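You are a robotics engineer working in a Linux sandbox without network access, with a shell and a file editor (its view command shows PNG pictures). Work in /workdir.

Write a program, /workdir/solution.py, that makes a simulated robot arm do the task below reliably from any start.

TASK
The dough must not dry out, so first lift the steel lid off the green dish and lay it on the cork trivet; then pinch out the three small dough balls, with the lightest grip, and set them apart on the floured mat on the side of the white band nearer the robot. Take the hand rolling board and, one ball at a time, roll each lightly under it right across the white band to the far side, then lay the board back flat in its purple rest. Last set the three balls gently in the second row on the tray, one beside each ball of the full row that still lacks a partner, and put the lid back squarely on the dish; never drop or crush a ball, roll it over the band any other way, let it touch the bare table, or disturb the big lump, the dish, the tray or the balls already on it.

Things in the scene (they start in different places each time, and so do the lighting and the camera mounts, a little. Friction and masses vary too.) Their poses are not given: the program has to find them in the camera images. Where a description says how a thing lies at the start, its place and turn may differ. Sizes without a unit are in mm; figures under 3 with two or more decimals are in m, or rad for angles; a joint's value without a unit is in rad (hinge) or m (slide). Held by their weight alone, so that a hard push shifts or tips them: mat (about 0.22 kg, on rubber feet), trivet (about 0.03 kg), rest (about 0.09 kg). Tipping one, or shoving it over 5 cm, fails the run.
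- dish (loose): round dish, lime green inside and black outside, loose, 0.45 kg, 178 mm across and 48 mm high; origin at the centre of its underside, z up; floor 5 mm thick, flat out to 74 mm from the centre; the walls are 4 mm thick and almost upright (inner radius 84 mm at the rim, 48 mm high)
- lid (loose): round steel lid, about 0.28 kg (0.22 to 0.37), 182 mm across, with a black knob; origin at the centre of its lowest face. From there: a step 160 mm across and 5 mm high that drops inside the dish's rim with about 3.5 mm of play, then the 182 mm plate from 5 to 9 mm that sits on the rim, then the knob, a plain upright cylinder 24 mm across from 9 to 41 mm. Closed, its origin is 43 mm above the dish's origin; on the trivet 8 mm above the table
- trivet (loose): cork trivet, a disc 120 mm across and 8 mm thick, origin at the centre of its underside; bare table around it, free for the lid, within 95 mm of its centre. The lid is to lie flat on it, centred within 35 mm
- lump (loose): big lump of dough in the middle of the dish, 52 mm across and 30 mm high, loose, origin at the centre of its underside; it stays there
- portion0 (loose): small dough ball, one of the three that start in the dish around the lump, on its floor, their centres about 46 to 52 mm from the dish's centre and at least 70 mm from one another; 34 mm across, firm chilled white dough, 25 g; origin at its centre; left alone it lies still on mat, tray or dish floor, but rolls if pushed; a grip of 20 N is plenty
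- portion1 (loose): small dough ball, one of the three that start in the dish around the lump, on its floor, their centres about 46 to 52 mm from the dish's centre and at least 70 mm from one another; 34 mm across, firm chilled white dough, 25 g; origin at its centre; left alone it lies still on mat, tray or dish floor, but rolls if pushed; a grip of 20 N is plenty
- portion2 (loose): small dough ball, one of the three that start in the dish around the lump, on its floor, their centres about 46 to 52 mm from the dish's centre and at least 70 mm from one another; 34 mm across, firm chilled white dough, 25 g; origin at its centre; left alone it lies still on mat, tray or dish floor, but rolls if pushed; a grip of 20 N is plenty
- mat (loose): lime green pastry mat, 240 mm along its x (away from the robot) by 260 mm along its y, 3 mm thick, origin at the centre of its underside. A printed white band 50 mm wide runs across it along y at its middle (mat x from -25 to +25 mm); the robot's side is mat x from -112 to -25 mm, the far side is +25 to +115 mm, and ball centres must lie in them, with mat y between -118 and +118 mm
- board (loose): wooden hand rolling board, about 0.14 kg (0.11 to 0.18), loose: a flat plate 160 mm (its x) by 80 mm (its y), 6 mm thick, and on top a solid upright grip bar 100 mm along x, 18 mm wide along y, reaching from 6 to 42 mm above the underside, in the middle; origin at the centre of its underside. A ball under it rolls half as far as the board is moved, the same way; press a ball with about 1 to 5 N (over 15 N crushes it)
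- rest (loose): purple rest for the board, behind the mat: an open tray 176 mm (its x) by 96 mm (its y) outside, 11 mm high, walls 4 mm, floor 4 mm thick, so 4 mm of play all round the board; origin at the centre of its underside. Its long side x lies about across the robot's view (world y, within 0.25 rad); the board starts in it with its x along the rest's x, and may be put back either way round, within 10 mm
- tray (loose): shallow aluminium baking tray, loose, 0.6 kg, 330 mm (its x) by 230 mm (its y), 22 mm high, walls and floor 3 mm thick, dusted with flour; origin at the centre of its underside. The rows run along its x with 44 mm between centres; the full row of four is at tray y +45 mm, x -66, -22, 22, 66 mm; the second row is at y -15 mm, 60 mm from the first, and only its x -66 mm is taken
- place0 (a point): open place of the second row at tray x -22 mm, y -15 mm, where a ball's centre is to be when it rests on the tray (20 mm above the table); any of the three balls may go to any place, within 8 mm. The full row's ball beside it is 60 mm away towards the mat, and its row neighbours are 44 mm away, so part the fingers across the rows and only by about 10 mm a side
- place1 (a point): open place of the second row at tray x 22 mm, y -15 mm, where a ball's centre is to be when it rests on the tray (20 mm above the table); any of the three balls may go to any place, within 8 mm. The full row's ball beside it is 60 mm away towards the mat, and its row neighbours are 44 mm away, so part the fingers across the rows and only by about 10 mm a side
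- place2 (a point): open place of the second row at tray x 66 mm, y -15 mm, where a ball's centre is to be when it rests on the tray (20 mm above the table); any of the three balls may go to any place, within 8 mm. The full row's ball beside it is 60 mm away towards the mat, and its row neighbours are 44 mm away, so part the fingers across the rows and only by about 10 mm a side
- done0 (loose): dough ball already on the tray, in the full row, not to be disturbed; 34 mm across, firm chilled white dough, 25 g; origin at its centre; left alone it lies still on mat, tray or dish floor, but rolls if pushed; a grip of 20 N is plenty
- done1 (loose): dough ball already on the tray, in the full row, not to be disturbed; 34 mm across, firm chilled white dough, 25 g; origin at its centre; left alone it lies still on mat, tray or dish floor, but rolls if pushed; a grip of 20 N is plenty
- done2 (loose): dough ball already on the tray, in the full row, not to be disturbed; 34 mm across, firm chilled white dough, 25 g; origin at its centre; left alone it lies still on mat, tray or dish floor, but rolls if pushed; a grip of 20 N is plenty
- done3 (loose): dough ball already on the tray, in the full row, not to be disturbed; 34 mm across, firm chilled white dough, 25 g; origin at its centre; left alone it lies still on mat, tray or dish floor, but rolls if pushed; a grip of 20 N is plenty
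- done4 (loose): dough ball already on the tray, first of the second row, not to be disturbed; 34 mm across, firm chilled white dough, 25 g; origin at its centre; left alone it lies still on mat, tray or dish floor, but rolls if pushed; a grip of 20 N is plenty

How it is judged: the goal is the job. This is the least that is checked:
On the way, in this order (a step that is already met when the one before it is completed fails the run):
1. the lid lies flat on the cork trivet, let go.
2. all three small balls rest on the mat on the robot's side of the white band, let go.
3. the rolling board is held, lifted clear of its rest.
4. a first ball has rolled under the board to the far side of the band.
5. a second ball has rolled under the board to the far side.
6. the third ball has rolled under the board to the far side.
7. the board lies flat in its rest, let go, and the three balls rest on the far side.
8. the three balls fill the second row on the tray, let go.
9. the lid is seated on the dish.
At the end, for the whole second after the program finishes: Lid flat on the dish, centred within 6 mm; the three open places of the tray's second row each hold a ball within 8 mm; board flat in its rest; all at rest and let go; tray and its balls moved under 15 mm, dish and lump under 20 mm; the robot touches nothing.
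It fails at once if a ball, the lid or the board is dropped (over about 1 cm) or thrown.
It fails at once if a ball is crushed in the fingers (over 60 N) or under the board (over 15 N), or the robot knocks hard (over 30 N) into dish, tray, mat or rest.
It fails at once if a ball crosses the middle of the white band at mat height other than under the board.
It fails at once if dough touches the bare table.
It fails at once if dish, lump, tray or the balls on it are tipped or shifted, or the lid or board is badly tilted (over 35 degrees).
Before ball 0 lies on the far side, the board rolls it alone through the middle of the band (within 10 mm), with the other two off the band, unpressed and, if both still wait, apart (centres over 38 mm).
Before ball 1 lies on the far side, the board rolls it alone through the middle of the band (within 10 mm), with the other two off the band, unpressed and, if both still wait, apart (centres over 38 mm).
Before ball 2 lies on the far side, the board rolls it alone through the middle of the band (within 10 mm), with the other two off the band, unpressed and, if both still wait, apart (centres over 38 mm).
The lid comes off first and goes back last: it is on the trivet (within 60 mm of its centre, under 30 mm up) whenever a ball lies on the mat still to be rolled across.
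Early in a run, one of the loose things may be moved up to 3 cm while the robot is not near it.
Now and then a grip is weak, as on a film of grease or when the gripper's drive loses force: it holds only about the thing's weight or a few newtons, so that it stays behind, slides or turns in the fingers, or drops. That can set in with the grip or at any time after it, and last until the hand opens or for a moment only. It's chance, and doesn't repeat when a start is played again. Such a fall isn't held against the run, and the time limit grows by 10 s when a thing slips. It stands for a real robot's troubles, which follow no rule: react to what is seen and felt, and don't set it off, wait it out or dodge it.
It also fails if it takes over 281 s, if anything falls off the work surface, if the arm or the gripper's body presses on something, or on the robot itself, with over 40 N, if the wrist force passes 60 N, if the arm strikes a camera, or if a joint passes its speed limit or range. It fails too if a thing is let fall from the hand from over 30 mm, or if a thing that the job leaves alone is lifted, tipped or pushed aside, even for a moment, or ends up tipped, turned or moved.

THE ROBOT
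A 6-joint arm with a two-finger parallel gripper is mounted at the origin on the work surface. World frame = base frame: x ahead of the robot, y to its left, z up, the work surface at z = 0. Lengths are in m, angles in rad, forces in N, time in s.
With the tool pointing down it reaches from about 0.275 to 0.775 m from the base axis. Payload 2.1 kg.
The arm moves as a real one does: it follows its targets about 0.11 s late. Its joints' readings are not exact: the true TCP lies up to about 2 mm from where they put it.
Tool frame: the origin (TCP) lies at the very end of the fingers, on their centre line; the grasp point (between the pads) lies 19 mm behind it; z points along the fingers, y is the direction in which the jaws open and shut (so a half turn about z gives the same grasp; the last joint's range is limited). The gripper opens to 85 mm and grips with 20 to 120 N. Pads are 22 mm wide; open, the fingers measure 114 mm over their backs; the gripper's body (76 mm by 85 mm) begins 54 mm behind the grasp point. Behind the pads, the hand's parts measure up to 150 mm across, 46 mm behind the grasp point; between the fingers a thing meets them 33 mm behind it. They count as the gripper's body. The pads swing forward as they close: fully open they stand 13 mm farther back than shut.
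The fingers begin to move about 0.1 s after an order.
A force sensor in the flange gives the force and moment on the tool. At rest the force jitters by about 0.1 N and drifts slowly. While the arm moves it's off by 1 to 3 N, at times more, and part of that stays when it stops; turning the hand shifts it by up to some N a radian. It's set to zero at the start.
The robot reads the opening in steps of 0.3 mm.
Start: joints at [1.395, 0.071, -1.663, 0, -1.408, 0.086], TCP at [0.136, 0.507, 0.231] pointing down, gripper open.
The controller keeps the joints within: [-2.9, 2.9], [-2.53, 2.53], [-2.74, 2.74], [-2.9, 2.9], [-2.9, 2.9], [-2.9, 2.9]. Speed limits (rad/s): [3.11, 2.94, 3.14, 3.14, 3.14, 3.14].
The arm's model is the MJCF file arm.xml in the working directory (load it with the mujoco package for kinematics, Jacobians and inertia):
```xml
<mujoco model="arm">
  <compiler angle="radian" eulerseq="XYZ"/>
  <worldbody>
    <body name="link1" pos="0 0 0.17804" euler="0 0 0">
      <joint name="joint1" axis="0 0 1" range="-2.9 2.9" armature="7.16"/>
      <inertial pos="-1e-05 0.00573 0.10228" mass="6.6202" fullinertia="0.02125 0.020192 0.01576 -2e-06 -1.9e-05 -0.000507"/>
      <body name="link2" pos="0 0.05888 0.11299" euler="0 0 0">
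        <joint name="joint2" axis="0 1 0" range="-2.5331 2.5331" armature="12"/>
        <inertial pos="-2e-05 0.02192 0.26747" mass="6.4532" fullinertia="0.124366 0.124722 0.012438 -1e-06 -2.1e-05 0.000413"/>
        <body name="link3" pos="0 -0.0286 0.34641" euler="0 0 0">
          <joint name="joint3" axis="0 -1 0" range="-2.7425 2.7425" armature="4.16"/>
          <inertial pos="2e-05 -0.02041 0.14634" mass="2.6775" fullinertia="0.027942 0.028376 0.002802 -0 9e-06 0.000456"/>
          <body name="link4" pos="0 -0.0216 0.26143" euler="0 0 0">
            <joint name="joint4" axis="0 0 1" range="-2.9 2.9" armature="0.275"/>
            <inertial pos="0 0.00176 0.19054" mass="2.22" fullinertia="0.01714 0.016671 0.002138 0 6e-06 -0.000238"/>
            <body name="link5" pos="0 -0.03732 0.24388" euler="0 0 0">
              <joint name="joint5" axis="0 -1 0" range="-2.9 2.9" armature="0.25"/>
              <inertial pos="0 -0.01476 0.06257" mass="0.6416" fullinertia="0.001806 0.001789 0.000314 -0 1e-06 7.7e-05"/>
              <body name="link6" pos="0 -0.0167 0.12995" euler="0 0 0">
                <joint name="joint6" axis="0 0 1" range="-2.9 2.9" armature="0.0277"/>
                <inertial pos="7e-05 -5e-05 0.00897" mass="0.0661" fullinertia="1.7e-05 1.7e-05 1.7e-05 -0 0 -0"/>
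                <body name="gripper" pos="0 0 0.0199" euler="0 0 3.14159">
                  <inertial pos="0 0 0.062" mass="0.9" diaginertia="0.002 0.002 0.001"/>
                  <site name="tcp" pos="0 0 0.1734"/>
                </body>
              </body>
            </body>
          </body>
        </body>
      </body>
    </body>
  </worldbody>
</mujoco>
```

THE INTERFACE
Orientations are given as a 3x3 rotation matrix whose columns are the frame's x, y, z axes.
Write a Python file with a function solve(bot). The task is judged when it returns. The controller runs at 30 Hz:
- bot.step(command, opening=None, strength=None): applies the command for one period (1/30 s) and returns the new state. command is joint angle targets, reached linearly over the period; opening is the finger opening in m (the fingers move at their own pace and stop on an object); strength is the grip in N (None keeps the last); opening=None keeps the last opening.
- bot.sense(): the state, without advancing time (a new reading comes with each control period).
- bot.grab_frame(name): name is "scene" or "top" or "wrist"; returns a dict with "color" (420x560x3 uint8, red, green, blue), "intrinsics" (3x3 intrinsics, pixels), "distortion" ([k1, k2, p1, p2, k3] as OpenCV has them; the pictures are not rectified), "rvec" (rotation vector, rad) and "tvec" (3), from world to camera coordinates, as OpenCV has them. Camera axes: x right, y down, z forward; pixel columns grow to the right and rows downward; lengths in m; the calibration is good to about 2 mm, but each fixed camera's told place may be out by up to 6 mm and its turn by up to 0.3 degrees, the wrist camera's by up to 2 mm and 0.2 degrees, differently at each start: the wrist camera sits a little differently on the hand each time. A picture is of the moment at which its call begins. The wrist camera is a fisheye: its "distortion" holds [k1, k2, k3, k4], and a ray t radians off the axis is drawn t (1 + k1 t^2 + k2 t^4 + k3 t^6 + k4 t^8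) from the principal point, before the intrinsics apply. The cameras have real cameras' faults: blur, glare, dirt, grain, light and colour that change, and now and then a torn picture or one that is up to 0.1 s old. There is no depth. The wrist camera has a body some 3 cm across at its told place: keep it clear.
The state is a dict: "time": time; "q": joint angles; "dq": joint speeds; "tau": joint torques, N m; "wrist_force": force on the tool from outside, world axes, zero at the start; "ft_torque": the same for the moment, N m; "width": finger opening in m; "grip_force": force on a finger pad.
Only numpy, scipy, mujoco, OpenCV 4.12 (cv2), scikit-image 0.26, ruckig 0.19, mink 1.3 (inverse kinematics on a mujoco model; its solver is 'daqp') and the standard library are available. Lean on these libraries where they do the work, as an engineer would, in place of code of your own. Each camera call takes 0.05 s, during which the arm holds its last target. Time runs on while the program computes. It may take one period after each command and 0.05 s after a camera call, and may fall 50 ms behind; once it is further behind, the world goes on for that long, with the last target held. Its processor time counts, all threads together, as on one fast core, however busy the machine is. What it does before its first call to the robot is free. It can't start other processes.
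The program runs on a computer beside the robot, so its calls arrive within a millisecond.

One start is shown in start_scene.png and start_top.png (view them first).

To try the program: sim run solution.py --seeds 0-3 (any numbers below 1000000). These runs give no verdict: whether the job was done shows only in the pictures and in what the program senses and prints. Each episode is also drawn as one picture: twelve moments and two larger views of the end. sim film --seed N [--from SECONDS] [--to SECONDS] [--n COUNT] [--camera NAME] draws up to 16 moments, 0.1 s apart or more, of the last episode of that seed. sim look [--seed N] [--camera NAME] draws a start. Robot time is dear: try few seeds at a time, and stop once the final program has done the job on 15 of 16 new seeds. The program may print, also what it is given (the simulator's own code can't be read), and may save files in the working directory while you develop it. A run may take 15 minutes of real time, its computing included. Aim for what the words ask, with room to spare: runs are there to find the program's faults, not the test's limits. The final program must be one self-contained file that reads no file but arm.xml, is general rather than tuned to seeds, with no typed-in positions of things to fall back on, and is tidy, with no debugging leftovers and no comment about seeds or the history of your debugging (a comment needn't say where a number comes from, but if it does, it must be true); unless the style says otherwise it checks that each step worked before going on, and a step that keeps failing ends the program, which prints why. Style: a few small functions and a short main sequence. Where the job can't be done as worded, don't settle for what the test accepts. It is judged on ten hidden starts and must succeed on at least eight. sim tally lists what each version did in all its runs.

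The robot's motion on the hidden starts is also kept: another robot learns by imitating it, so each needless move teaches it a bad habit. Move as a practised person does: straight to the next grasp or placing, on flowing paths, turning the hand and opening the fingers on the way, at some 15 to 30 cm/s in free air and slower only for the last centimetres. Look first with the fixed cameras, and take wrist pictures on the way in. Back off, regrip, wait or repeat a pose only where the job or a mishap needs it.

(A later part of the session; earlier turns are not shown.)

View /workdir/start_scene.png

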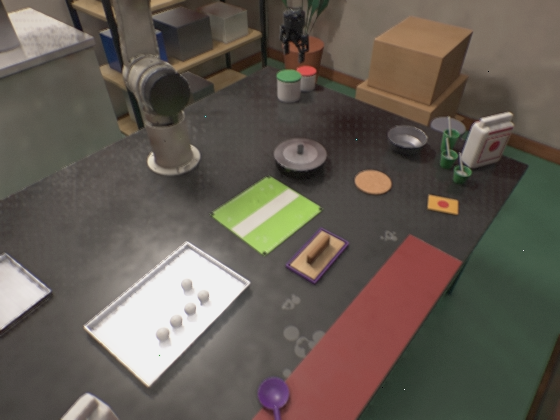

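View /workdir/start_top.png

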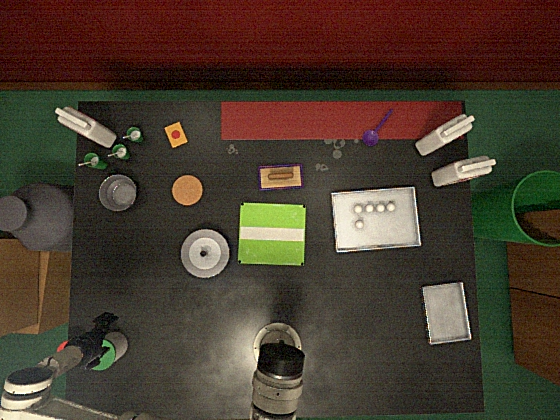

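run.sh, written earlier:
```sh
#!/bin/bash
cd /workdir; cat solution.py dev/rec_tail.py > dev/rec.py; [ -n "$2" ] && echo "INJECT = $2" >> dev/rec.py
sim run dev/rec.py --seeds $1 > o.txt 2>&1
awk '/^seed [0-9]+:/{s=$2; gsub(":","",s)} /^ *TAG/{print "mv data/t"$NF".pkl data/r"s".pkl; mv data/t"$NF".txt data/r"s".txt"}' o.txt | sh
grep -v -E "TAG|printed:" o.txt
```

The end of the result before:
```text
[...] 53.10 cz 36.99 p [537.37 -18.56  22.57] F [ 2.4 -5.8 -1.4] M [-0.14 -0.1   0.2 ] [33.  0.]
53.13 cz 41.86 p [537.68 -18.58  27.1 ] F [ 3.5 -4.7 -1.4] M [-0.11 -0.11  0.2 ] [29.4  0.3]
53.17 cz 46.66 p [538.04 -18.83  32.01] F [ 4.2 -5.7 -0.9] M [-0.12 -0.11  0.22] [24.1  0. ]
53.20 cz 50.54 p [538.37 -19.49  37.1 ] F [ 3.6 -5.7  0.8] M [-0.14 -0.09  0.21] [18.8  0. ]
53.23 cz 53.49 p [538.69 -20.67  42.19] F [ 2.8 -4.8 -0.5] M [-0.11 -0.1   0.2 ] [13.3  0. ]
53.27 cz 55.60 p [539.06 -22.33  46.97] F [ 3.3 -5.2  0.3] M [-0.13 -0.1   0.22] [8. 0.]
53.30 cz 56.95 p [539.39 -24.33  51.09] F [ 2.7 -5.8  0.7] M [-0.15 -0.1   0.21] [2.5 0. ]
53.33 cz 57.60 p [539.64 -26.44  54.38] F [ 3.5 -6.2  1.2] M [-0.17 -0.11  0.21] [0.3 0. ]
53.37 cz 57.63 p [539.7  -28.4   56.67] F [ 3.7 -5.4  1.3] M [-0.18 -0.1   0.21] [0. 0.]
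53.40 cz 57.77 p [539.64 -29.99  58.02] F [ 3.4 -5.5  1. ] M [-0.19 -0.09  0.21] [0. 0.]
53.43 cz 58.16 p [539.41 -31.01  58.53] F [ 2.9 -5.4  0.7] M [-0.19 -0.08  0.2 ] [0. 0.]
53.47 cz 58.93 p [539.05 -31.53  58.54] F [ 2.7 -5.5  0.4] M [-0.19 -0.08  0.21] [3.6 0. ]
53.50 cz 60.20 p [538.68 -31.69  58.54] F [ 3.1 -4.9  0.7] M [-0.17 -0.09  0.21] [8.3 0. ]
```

```bash
cd /workdir; grep -E "dish|lid" data/r5.txt; grep "TOUCH ball" data/r5.txt; python dev/plot.py 5 62-72
```

View /workdir/p.png

```text
    1.52 spot lid     414.4  287.1 yaw  0.000 off  2.2 dz  -0.0 q 1.00 d 0.23 hyaw 1.31  
    1.94 spot lid     416.4  287.1 yaw  0.000 off  2.0 dz  -0.0 q 1.00 d 0.13 hyaw 1.31  
    3.19 spot lid     416.6  287.3 yaw  0.001 off  0.3 dz  -0.0 q 0.98 d 0.08 hyaw 1.31  
    3.19 GRASP lid w 23.0 yaw 1.31
    3.81 spot lid     447.1  299.3 yaw  0.001 off  0.7 dz  -2.1 q 0.98 d 0.08 hyaw 1.31 free 
    3.81 spot dish    428.4  269.0 yaw  0.000 off 21.8 dz  -0.0 q 0.12 d 0.12 hyaw 1.31  NONE
    4.19 spot lid     543.1  337.8 yaw -0.000 off  0.3 dz  -2.1 q 0.88 d 0.08 hyaw 1.31 free 
    4.19 spot dish    418.4  288.2 yaw  0.000 off  2.3 dz   0.0 q 0.61 d 0.20 hyaw 1.31  
    5.64 TOUCH lid gap -0.4 offset -0.1-0.3j -14.0
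    5.84 spot lid     624.1  372.0 yaw  0.000 off  0.2 dz  -0.0 q 1.00 d 0.08 hyaw 1.31  
    5.84 CONFIRM lid 0.2
    6.79 spot dish    418.7  290.8 yaw  0.000 off  2.6 dz  -0.0 q 0.95 d 0.20 hyaw 1.71  
    7.17 spot dish    416.0  288.7 yaw  0.000 off  3.4 dz  -0.0 q 0.95 d 0.12 hyaw 2.25  
    9.62 spot dish    417.0  285.8 yaw  0.000 off  3.0 dz  -0.0 q 0.91 d 0.10 hyaw 2.67  
   10.04 spot dish    418.9  286.0 yaw  0.000 off  1.9 dz  -0.0 q 0.97 d 0.18 hyaw 2.67  
   10.22 spot dish    419.7  285.7 yaw  0.000 off  0.8 dz  -0.0 q 0.94 d 0.22 hyaw 2.67  
   12.43 spot dish    421.4  288.9 yaw  0.000 off  3.6 dz  -0.0 q 0.89 d 0.19 hyaw 2.44  
   12.81 spot dish    419.7  288.7 yaw  0.000 off  1.7 dz  -0.0 q 1.00 d 0.08 hyaw 2.09  
   15.26 spot dish    419.6  285.0 yaw  0.000 off  3.6 dz  -0.0 q 1.00 d 0.09 hyaw 1.73  
   15.64 spot dish    421.2  283.2 yaw  0.000 off  2.4 dz  -0.0 q 0.63 d 0.19 hyaw 1.73  
   18.44 spot dish    422.0  288.9 yaw  0.000 off  5.8 dz   0.0 q 0.97 d 0.12 hyaw 1.17  
   18.82 spot dish    420.4  287.5 yaw  0.000 off  2.1 dz  -0.0 q 1.00 d 0.10 hyaw 0.84  
   21.81 spot dish    422.7  284.8 yaw  0.000 off  3.5 dz  -0.0 q 0.98 d 0.24 hyaw 0.52  
   63.81 spot dish    422.7  284.8 yaw  0.000 off  0.0 dz   0.0 q 0.00 d 0.28 hyaw -0.03  NONE
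   63.81 spot lid     626.8  369.5 yaw  0.000 off  3.7 dz  -0.0 q 1.00 d 0.21 hyaw -0.03  
   64.19 spot dish    422.7  284.8 yaw  0.000 off  0.0 dz   0.0 q 0.00 d 0.27 hyaw -0.03  NONE
   64.19 spot lid     625.7  370.0 yaw  0.000 off  1.2 dz  -0.0 q 1.00 d 0.14 hyaw -0.03  
   65.44 spot dish    423.3  291.3 yaw  0.000 off  6.5 dz  -0.0 q 0.47 d 0.29 hyaw -0.03  
   65.44 spot lid     624.9  369.5 yaw -0.000 off  1.0 dz  -0.0 q 0.98 d 0.08 hyaw -0.03  
   65.44 GRASP lid w 23.0 yaw -0.03
   66.29 spot lid     594.0  357.0 yaw -0.001 off  1.1 dz  -2.2 q 0.98 d 0.08 hyaw -0.03 free 
   66.29 spot dish    426.2  293.0 yaw  0.000 off  8.8 dz   0.0 q 0.14 d 0.25 hyaw -0.03  NONE
   66.67 spot lid     498.7  317.6 yaw -0.000 off  1.1 dz  -2.2 q 0.90 d 0.08 hyaw -0.03 free 
   66.67 spot dish    420.9  288.2 yaw  0.000 off  3.9 dz   0.0 q 0.24 d 0.16 hyaw -0.03  NONE
   67.53 TOUCH lid gap 4.1 offset -0.8-0.5j -14.0
   68.04 spot lid     420.8  284.7 yaw  0.000 off  1.0 dz  -2.6 q 0.98 d 0.08 hyaw -0.03 free 
   68.04 spot lid     421.0  285.0 yaw  0.000 off  1.0 dz  -2.6 q 0.98 d 0.08 hyaw -0.03 free 
   68.04 spot dish    407.4  310.8 yaw  0.000 off 30.1 dz   0.0 q 0.04 d 0.11 hyaw -0.03  NONE
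   69.29 TOUCH lid gap 0.8 offset -0.8-0.5j -14.0
   69.49 spot lid     420.4  284.0 yaw  0.000 off  0.5 dz  -0.0 q 1.00 d 0.08 hyaw -0.03  
   69.49 CONFIRM lid 0.5
   11.38 TOUCH ball gap 0.5 offset 0.0+0.0j 11.0
   16.86 TOUCH ball gap 0.5 offset 0.0+0.0j 11.0
   23.38 TOUCH ball gap 0.7 offset 0.0+0.0j 11.0
   49.79 TOUCH ball gap 0.6 offset 0.0+0.0j 11.0
   55.38 TOUCH ball gap -0.5 offset 0.0+0.0j 11.0
   60.99 TOUCH ball gap 3.0 offset 0.0+0.0j 11.0
```

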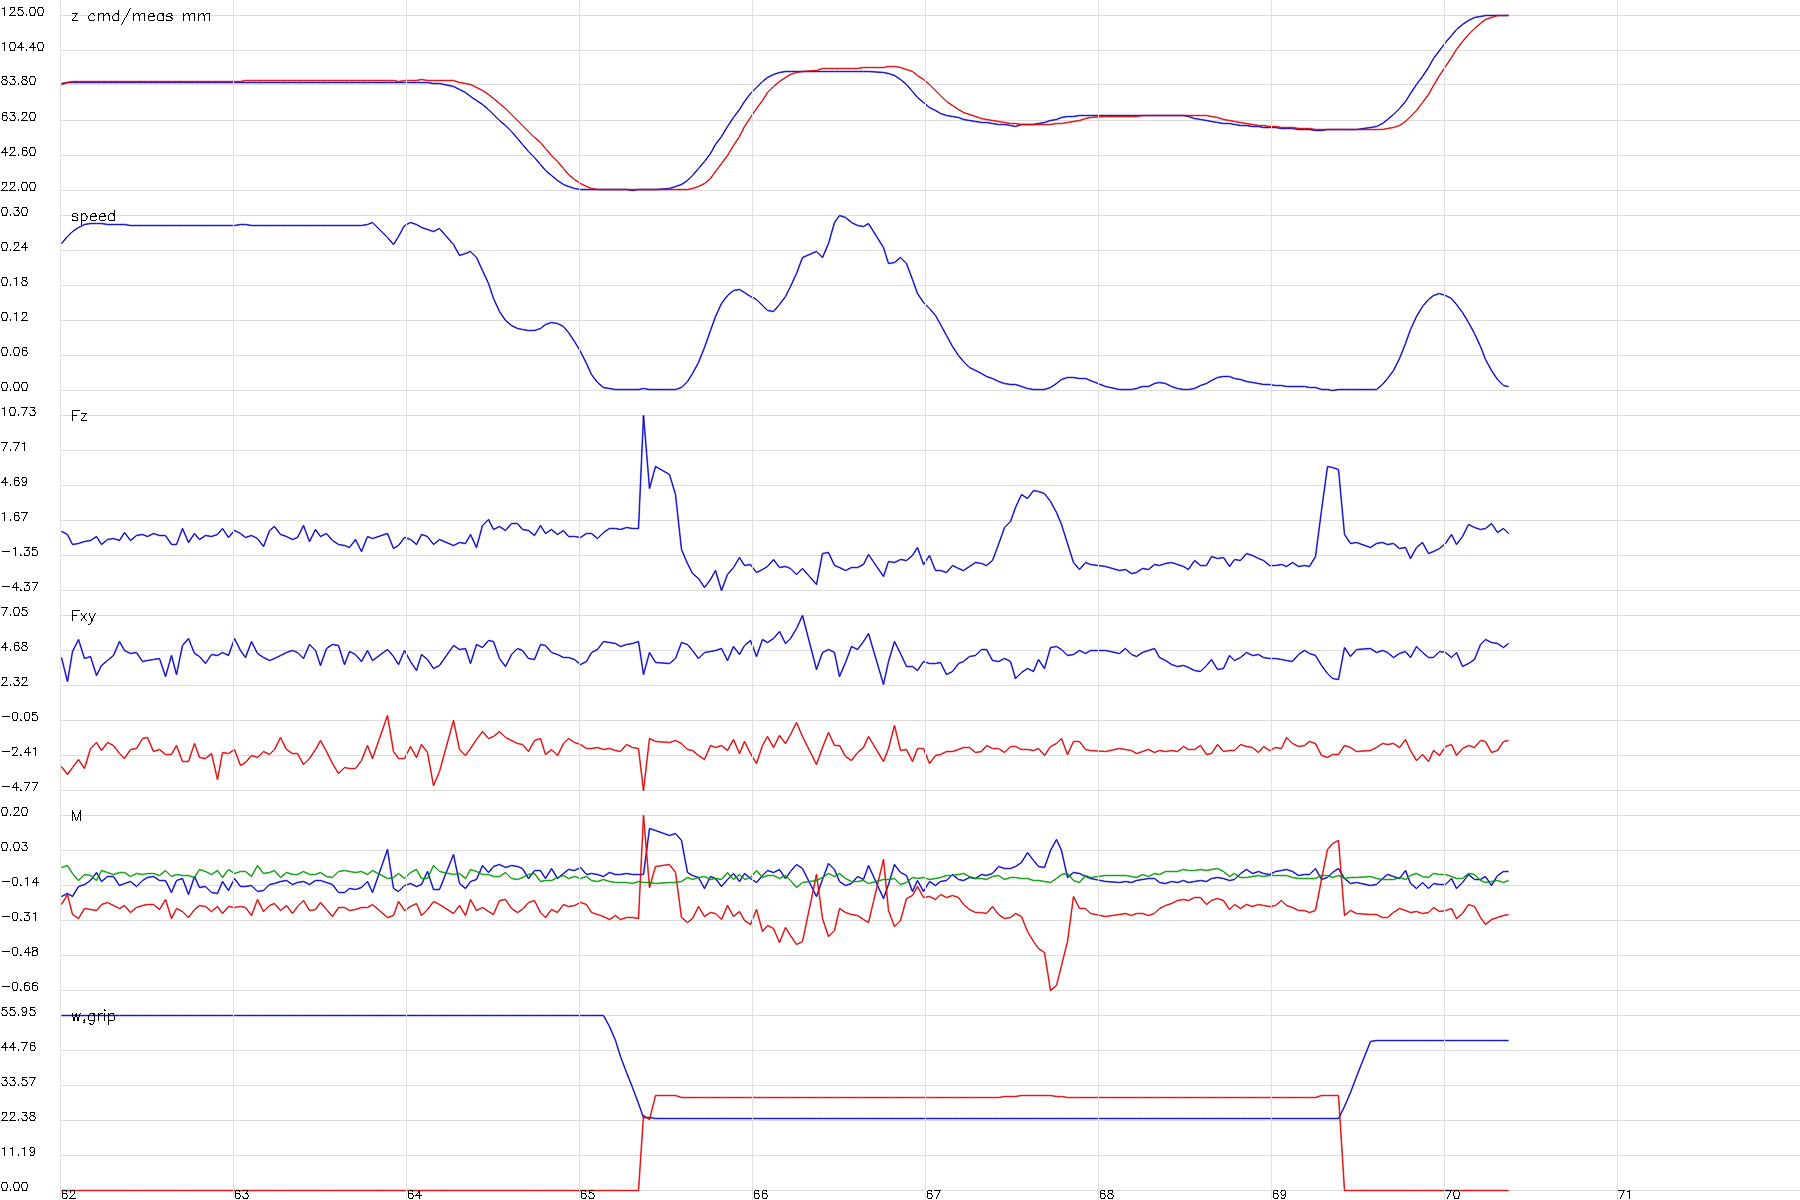

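```bash
cd /workdir; python - <<'E'
import sys; sys.path.insert(0,'dev'); from ed import Ed
e=Ed()
e.between('    def seen_at(','class Table','''
''')
e.rep('''            if abs(view.xy - pose.xy) < 0.15:
                self.sightings.append((view.hand.yaw, pose.xy))
''','''            if abs(view.xy - pose.xy) < 0.15:
                self.sightings.append(pose.xy)
''')
e.rep('''        self.orient_tray(views)
''','''        self.lid_home = None  # where the closed lid was seen from close by, and the hand's yaw then
        self.orient_tray(views)
''')
e.rep('''    def waiting(self):
        return [ball for ball in self.balls if self.on_mat(ball).real < 0.035]
''','''    def lid_seat(self):
        """Where the lid was at first, which cancels the camera's errors, unless the dish has moved since."""
        lately = np.mean([xy for xy in self.dish.sightings if abs(xy - self.dish.pose.xy) < 0.01] or self.dish.pose.xy)
        return self.lid_home.xy if abs(lately - self.lid_home.xy) < 0.007 else lately

    def next_to_roll(self, side=1):
        """A ball left on the band comes first; then the others in order across the mat."""
        waiting = [ball for ball in self.balls if self.on_mat(ball).real < 0.04]
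        return min(waiting, default=None,
                   key=lambda ball: side * self.on_mat(ball).imag - (self.on_mat(ball).real > -0.04))
''')
e.rep('deque([0.0] * 7, maxlen=7)','deque([0.0], maxlen=30)')
e.rep('''        self.glimpse = None  # that pose in the last picture, if it differed
''','''        self.grasped = self.glimpse = None  # that pose as the camera has it: when grasped, and if shifted
''')
e.rep("tare = arm.push(z=z - arm.goal.z, speed=0.04 if arm.wary else 0.28), np.mean(arm.forces)","tare = arm.push(z=z - arm.goal.z, speed=0.03 if arm.wary else 0.28), np.median(arm.forces)")
e.rep("feeling the way if it has had a mishap","slowly if its surroundings are in doubt")
e.rep("  # set while recovering from a mishap","  # set after a mishap that leaves the way down in doubt")
e.rep('''            arm.end[2] = arm.tcp()[2, 3] + 0.002
''','''            arm.end[2], arm.wary = arm.tcp()[2, 3] + 0.002, True
''')
e.rep('''    arm.opening, arm.strength = 0.0, PINCH.strength
''','''    """Close lightly, with a last look while the fingers start; then check the width and grip in full."""
    arm.opening, arm.strength = 0.0, PINCH.strength
    thing.look(arm.snap())
''')
e.rep('''        pose, share = thing.spot(view, arm.load(view.hand), 0.008, thing.astray)
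        if share > CLEAR:
            arm.offset = relative(view.hand, pose)
''','''        pose, share = thing.spot(view, arm.load(view.hand), 0.008, thing.astray)
        if share > CLEAR:
            arm.offset = relative(view.hand, pose)
        arm.grasped = sight_load(arm, view) or arm.offset
''')
e.between('def check_hold','def carry(','''def sight_load(arm, view):
    pose, share = arm.held.spot(view, arm.load(view.hand), 0.012, free_z=True)
    return relative(view.hand, pose) if share > CLEAR else None


def check_hold(arm, view, least=0.003):
    """Follow the lid or board if two pictures in a row show it shifted in the hand by over `least`."""
    def apart(a, b):
        return max(abs(a.xy - b.xy), abs(a.z - b.z))

    before, now = arm.glimpse, sight_load(arm, view)
    arm.glimpse = now if now and apart(now, arm.grasped) > least else None
    if before and arm.glimpse and apart(now, before) < 0.003:
        arm.held.astray |= apart(now, arm.grasped) > 0.003
        arm.offset = Pose(*(old + new - first for old, new, first in zip(arm.offset, now, arm.grasped)))
        arm.grasped, arm.glimpse = now, None


''')
e.between('def touch_down','def release','''def touch_down(arm, z, firm, haste=4.5, beyond=0.012):
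    """Lower the thing held, ever slower, until it touches near height z or is stopped by `firm` N.

    Gives how far above z it stopped, which is about -`beyond` if it touched nothing.
    """
    floor, speed, tare = z - arm.offset.z, 0.0, np.median(arm.forces)
    while arm.goal.z > floor - beyond:
        above = max(arm.goal.z - floor - 0.001, 0)
        speed = min(speed + 0.6 * PERIOD, 0.005 + haste * above + 50 * above ** 2)
        arm.end[2] -= speed * PERIOD
        arm.tick()
        gap, force = arm.tcp()[2, 3] - floor, arm.forces[-1]
        if force - tare > firm or gap < 0.0015 and force - np.median(arm.forces) > 1.5:
            arm.end[2] += speed * LAG
            return gap
    return -beyond


def seat(arm, aim, z, rim):
    """Lower the lid or board into `rim`. If it catches, look again, or edge away from where it is felt."""
    nudge = 0j
    for _ in range(TRIES):
        force, moment = np.array(arm.state["wrist_force"]), np.array(arm.state["ft_torque"])
        if touch_down(arm, z, firm=10, haste=2.2) < 0.002:
            return
        arm.tick()
        force, moment = arm.state["wrist_force"] - force, arm.state["ft_torque"] - moment
        side = turn(np.angle(1j * complex(*moment[:2]) - FLANGE * complex(*force[:2])))
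        for view in (arm.snap(), arm.snap()):
            check_hold(arm, view, least=0.001)
        if arm.load(view.hand).z < z + 0.002:
            return  # it is down, and had only slid in the fingers
        rim.seen = False
        rim.look(view)
        nudge = 0j if rim.seen else nudge - 0.002 * side
        xy, yaw = aim()
        arm.clear_at = arm.push(z=0.006).end - 0.15
        arm.until(arm.steer(xy + nudge - arm.offset.xy * turn(yaw), yaw).end)
    raise Mishap(f"the {arm.held.name} will not go into the {rim.name}")


''')
e.rep('''    yaw = np.clip(arm.goal.yaw, *yaw_range(lid.pose.xy, table.dish.pose.xy, table.trivet.pose.xy))
''','''    yaw = np.clip((table.lid_home or arm.goal).yaw, *yaw_range(lid.pose.xy, table.dish.pose.xy, table.trivet.pose.xy))
''')
e.rep('''        untouched = not lid.sightings
        lift_lid(arm, table, [trivet])
        if untouched:
            dish.put(lid.pose._replace(z=0))
''','''        lift_lid(arm, table, [trivet])
    if not table.lid_home:
        table.lid_home = lid.pose._replace(yaw=arm.goal.yaw)
        dish.put(lid.pose._replace(z=0))
''')
e.rep("return table.dish.seen_at(arm.goal.yaw), arm.goal.yaw","return table.lid_seat(), arm.goal.yaw")
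e.between('def roll(','def ball_to_tray','''def roll(arm, table, ball, side):
    """The board travels twice as far as the ball, so the ball starts as far ahead as it ends behind."""
    mat, board = table.mat, table.board

    def way():
        return (RUN_UP - table.on_mat(ball).real) * turn(mat.pose.yaw)

    def aim():
        xy = ball.pose.xy - way() / 2
        return xy, nearest_yaw(mat.pose.yaw - arm.offset.yaw, mat.pose.yaw, xy)

    carry(arm, aim, 0.056, also=table.unchecked())
    if not board.astray and table.next_to_roll(side) is ball:
        gap = touch_down(arm, BALL_ON_MAT + BALL_R, firm=4, beyond=0.003)
        board.astray = abs(gap) > 0.0025 or not press_along(arm, ball, way())
        ball.seen = False
    arm.rise(0.054, 0.074)


def press_along(arm, ball, way):
    """Roll the ball that far under the board, pressing lightly. True if it was felt nearly all the way."""
    start, level, tare = ball.pose, arm.goal.z, np.median(arm.forces)
    stroke, felt = arm.push(2 * way, speed=0.085), []
    while arm.clock < stroke.end:
        felt.append(arm.forces[-1] - tare)
        arm.end[2] = max(arm.end[2] + 0.0006 * (felt[-1] - PRESS) * PERIOD, level - 0.003)
        ball.put(start._replace(xy=start.xy + way - complex(*stroke.left(arm.clock)[:2]) / 2))
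        arm.tick()
    return np.percentile(felt, 25) > 1.0


def roll_balls(arm, table):
    """A board that is loose or has shifted in the fingers goes back to its rest, to be taken afresh."""
    board, rest = table.board, table.rest

    def in_rest():
        return not board.astray and inside(seen_from(rest.pose, board.pose.xy), 0.005, 0.005)

    def aim():
        return rest.pose.xy, nearest_yaw(rest.pose.yaw - arm.offset.yaw, home, rest.pose.xy)

    if not arm.held and (table.next_to_roll() or not in_rest()):
        heading = np.clip(arm.goal.yaw, -1, 1)
        grasp(arm, board, lambda: (board.pose.xy, nearest_yaw(board.pose.yaw, heading, board.pose.xy)),
              0.060, 0.028, 0.076, [rest])
    if arm.held:
        home = arm.goal.yaw
        for _ in range(2 * len(table.balls)):
            ball = table.next_to_roll(np.sign(home))
            if ball and not board.astray:
                roll(arm, table, ball, np.sign(home))
        carry(arm, aim, 0.035, also=table.unchecked())
        seat(arm, aim, BOARD_IN_REST, rest)
        view = release(arm, BOARD_IN_REST, 0.050, 0.090)
        rest.look(view)
        confirm(arm, view, board)
        require(in_rest(), "the board lies on the wall of its rest")
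    for ball in table.unchecked():
        inspect(arm, table, ball)
    require(not table.next_to_roll(), "a ball has yet to cross the band")


''')
e.rep('''        table.find_again(lost, [arm.snap(camera) for camera in ("top", "scene", "wrist")])
''','''        before = lost.pose.xy
        table.find_again(lost, [arm.snap(camera) for camera in ("top", "scene", "wrist")])
        arm.wary |= lost.astray or abs(lost.pose.xy - before) > 0.03
''')
e.rep('''    mishap = None
''','''    mishap, arm.wary = None, False
''')
e.rep('''            arm.wary = bool(mishap and mishap.lost)
''','')
e.save()
t=Ed('dev/rec_tail.py'); t.rep("gap {r[0]*1e3:.1f}","gap {r*1e3:.1f}"); t.save()
E
cat > dev/ana.py <<'E'
from lib import *
for r in sys.argv[1:]:
    V,st=load(r); B=holds(st,.0324); Bd=holds(st,.0172); L=holds(st,.023)
    T_=np.array([s[1]['time'] for s in st]); dt=np.diff(T_); late=[(round(float(t),1),round(float(d),2)) for t,d in zip(T_,dt) if abs(d-1/30)>.006 and abs(d-1/12)>.006]
    out=[]
    for _,(t,xy) in B[3:]:
        tv,n,v=min((x for x in V if x[1]=='wrist' and x[0]>t),key=lambda x:x[0])
        th=Thing('b',BALL_ON_WHITE,None); p,q=th.spot(v,Pose(xy,0,.02),.006); best=None
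        for sg in(1,-1):
            a,qa=th.spot(v,Pose(xy+sg*.06j*turn(v.hand.yaw),0,.02),.008)
            if best is None or qa>best[1]: best=(a,qa,sg)
        d=(p.xy-best[0].xy)*turn(-v.hand.yaw)+best[2]*.06j; out.append(f'{d*1e3:.1f}(q{min(q,best[1]):.1f})')
    F=np.array([s[1]['wrist_force'][2] for s in st]); P=np.array([fk(s[1]['q'])[0] for s in st]); rolls=[]
    for (a,_),(b,_) in Bd:
        k=(T_>a)&(T_<b); tare=np.median(F[k&(P[:,2]>.06)]); on=k&(abs(P[:,2]-.048)<.003)&(np.gradient(P[:,0])>.0003)&(abs(np.gradient(P[:,2]))<.0002)
        if on.any(): rolls.append(np.percentile(F[on]-tare,[2,50,98,100]).round(1))
    print(r,'vs partner',*out,'roll N',*rolls,'late',late)
    print('   gaps',*[l.split()[2][:2]+':'+l.split()[4] for l in open(f'data/r{r}.txt') if 'TOUCH' in l])
E
python dev/ana.py 2 3 4 5 6; dev/run.sh 5-8
```

```text
2 vs partner -3.7+1.7j(q0.8) -1.8+1.9j(q0.8) -2.6+1.2j(q0.8) roll N [1.8 3.1 5.3 5.7] late [(0.2, 0.41)]
   gaps li:-0.4 ba:0.3 ba:0.4 ba:0.4 bo:0.5 bo:0.6 bo:0.4 bo:0.3 ba:-0.5 ba:-0.5 ba:-0.5 li:0.7
3 vs partner -1.1+0.4j(q0.9) -1.7+0.2j(q0.9) 0.6-0.7j(q0.4) roll N [1.2 3.1 5.3 6.1] late [(0.2, 0.41)]
   gaps li:-0.5 ba:0.3 ba:0.5 ba:0.4 bo:0.6 bo:0.6 bo:0.4 bo:0.3 ba:-0.7 ba:1.9 ba:-0.7 li:0.8
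4 vs partner -2.2+1.2j(q0.8) -0.5+2.9j(q0.8) roll N [0.6 2.2 4.4 4.9] late [(0.2, 0.43)]
   gaps li:-0.4 ba:0.5 ba:0.6 ba:0.4 bo:3.1 bo:0.3 bo:0.6 bo:0.7 bo:0.7 bo:-0.1 ba:1.8 ba:-0.4 ba:-0.5 li:0.8
5 vs partner -2.2+2.3j(q0.7) -0.7+3.0j(q0.9) 3.4+15.0j(q0.2) -0.0+1.1j(q0.9) roll N [1.  2.5 4.2 4.7] late [(0.2, 0.43)]
   gaps li:-0.4 ba:0.5 ba:0.5 ba:0.7 bo:0.6 bo:0.4 bo:0.4 bo:0.3 ba:0.6 ba:-0.5 ba:3.0 li:4.1 li:0.8
6 vs partner -0.3-0.9j(q0.7) 1.0-0.9j(q0.8) 0.4-0.9j(q0.8) roll N [0.7 2.2 4.3 4.8] late [(0.2, 0.4)]
   gaps li:-0.5 ba:0.5 ba:0.4 ba:0.4 bo:0.9 bo:1.0 bo:1.1 bo:0.3 ba:-0.4 ba:-0.2 ba:-0.6 li:0.7
seed 5: ran (71.73 s, 0.78 s of it while the program computed)
  peaks (forces smoothed over 0.04 s; joint_speed as a share of its limit): {'wrist_N': 6.01, 'joint_speed': 0.71}
    Done.
seed 6: ran (72.55 s, 0.73 s of it while the program computed)
  peaks (forces smoothed over 0.04 s; joint_speed as a share of its limit): {'wrist_N': 7.03, 'joint_speed': 0.65}
    Done.
seed 7: ran (70.67 s, 0.8 s of it while the program computed)
  peaks (forces smoothed over 0.04 s; joint_speed as a share of its limit): {'wrist_N': 6.51, 'joint_speed': 0.66}
    Done.
seed 8: ran (70.59 s, 0.86 s of it while the program computed)
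  peaks (forces smoothed over 0.04 s; joint_speed as a share of its limit): {'wrist_N': 9.69, 'joint_speed': 0.67}
    Done.
seed 5 drawn, picture: /workdir/pics/film_34_5.png
seed 6 drawn, picture: /workdir/pics/film_34_6.png
seed 7 drawn, picture: /workdir/pics/film_34_7.png
seed 8 drawn, picture: /workdir/pics/film_34_8.png
4 run
```

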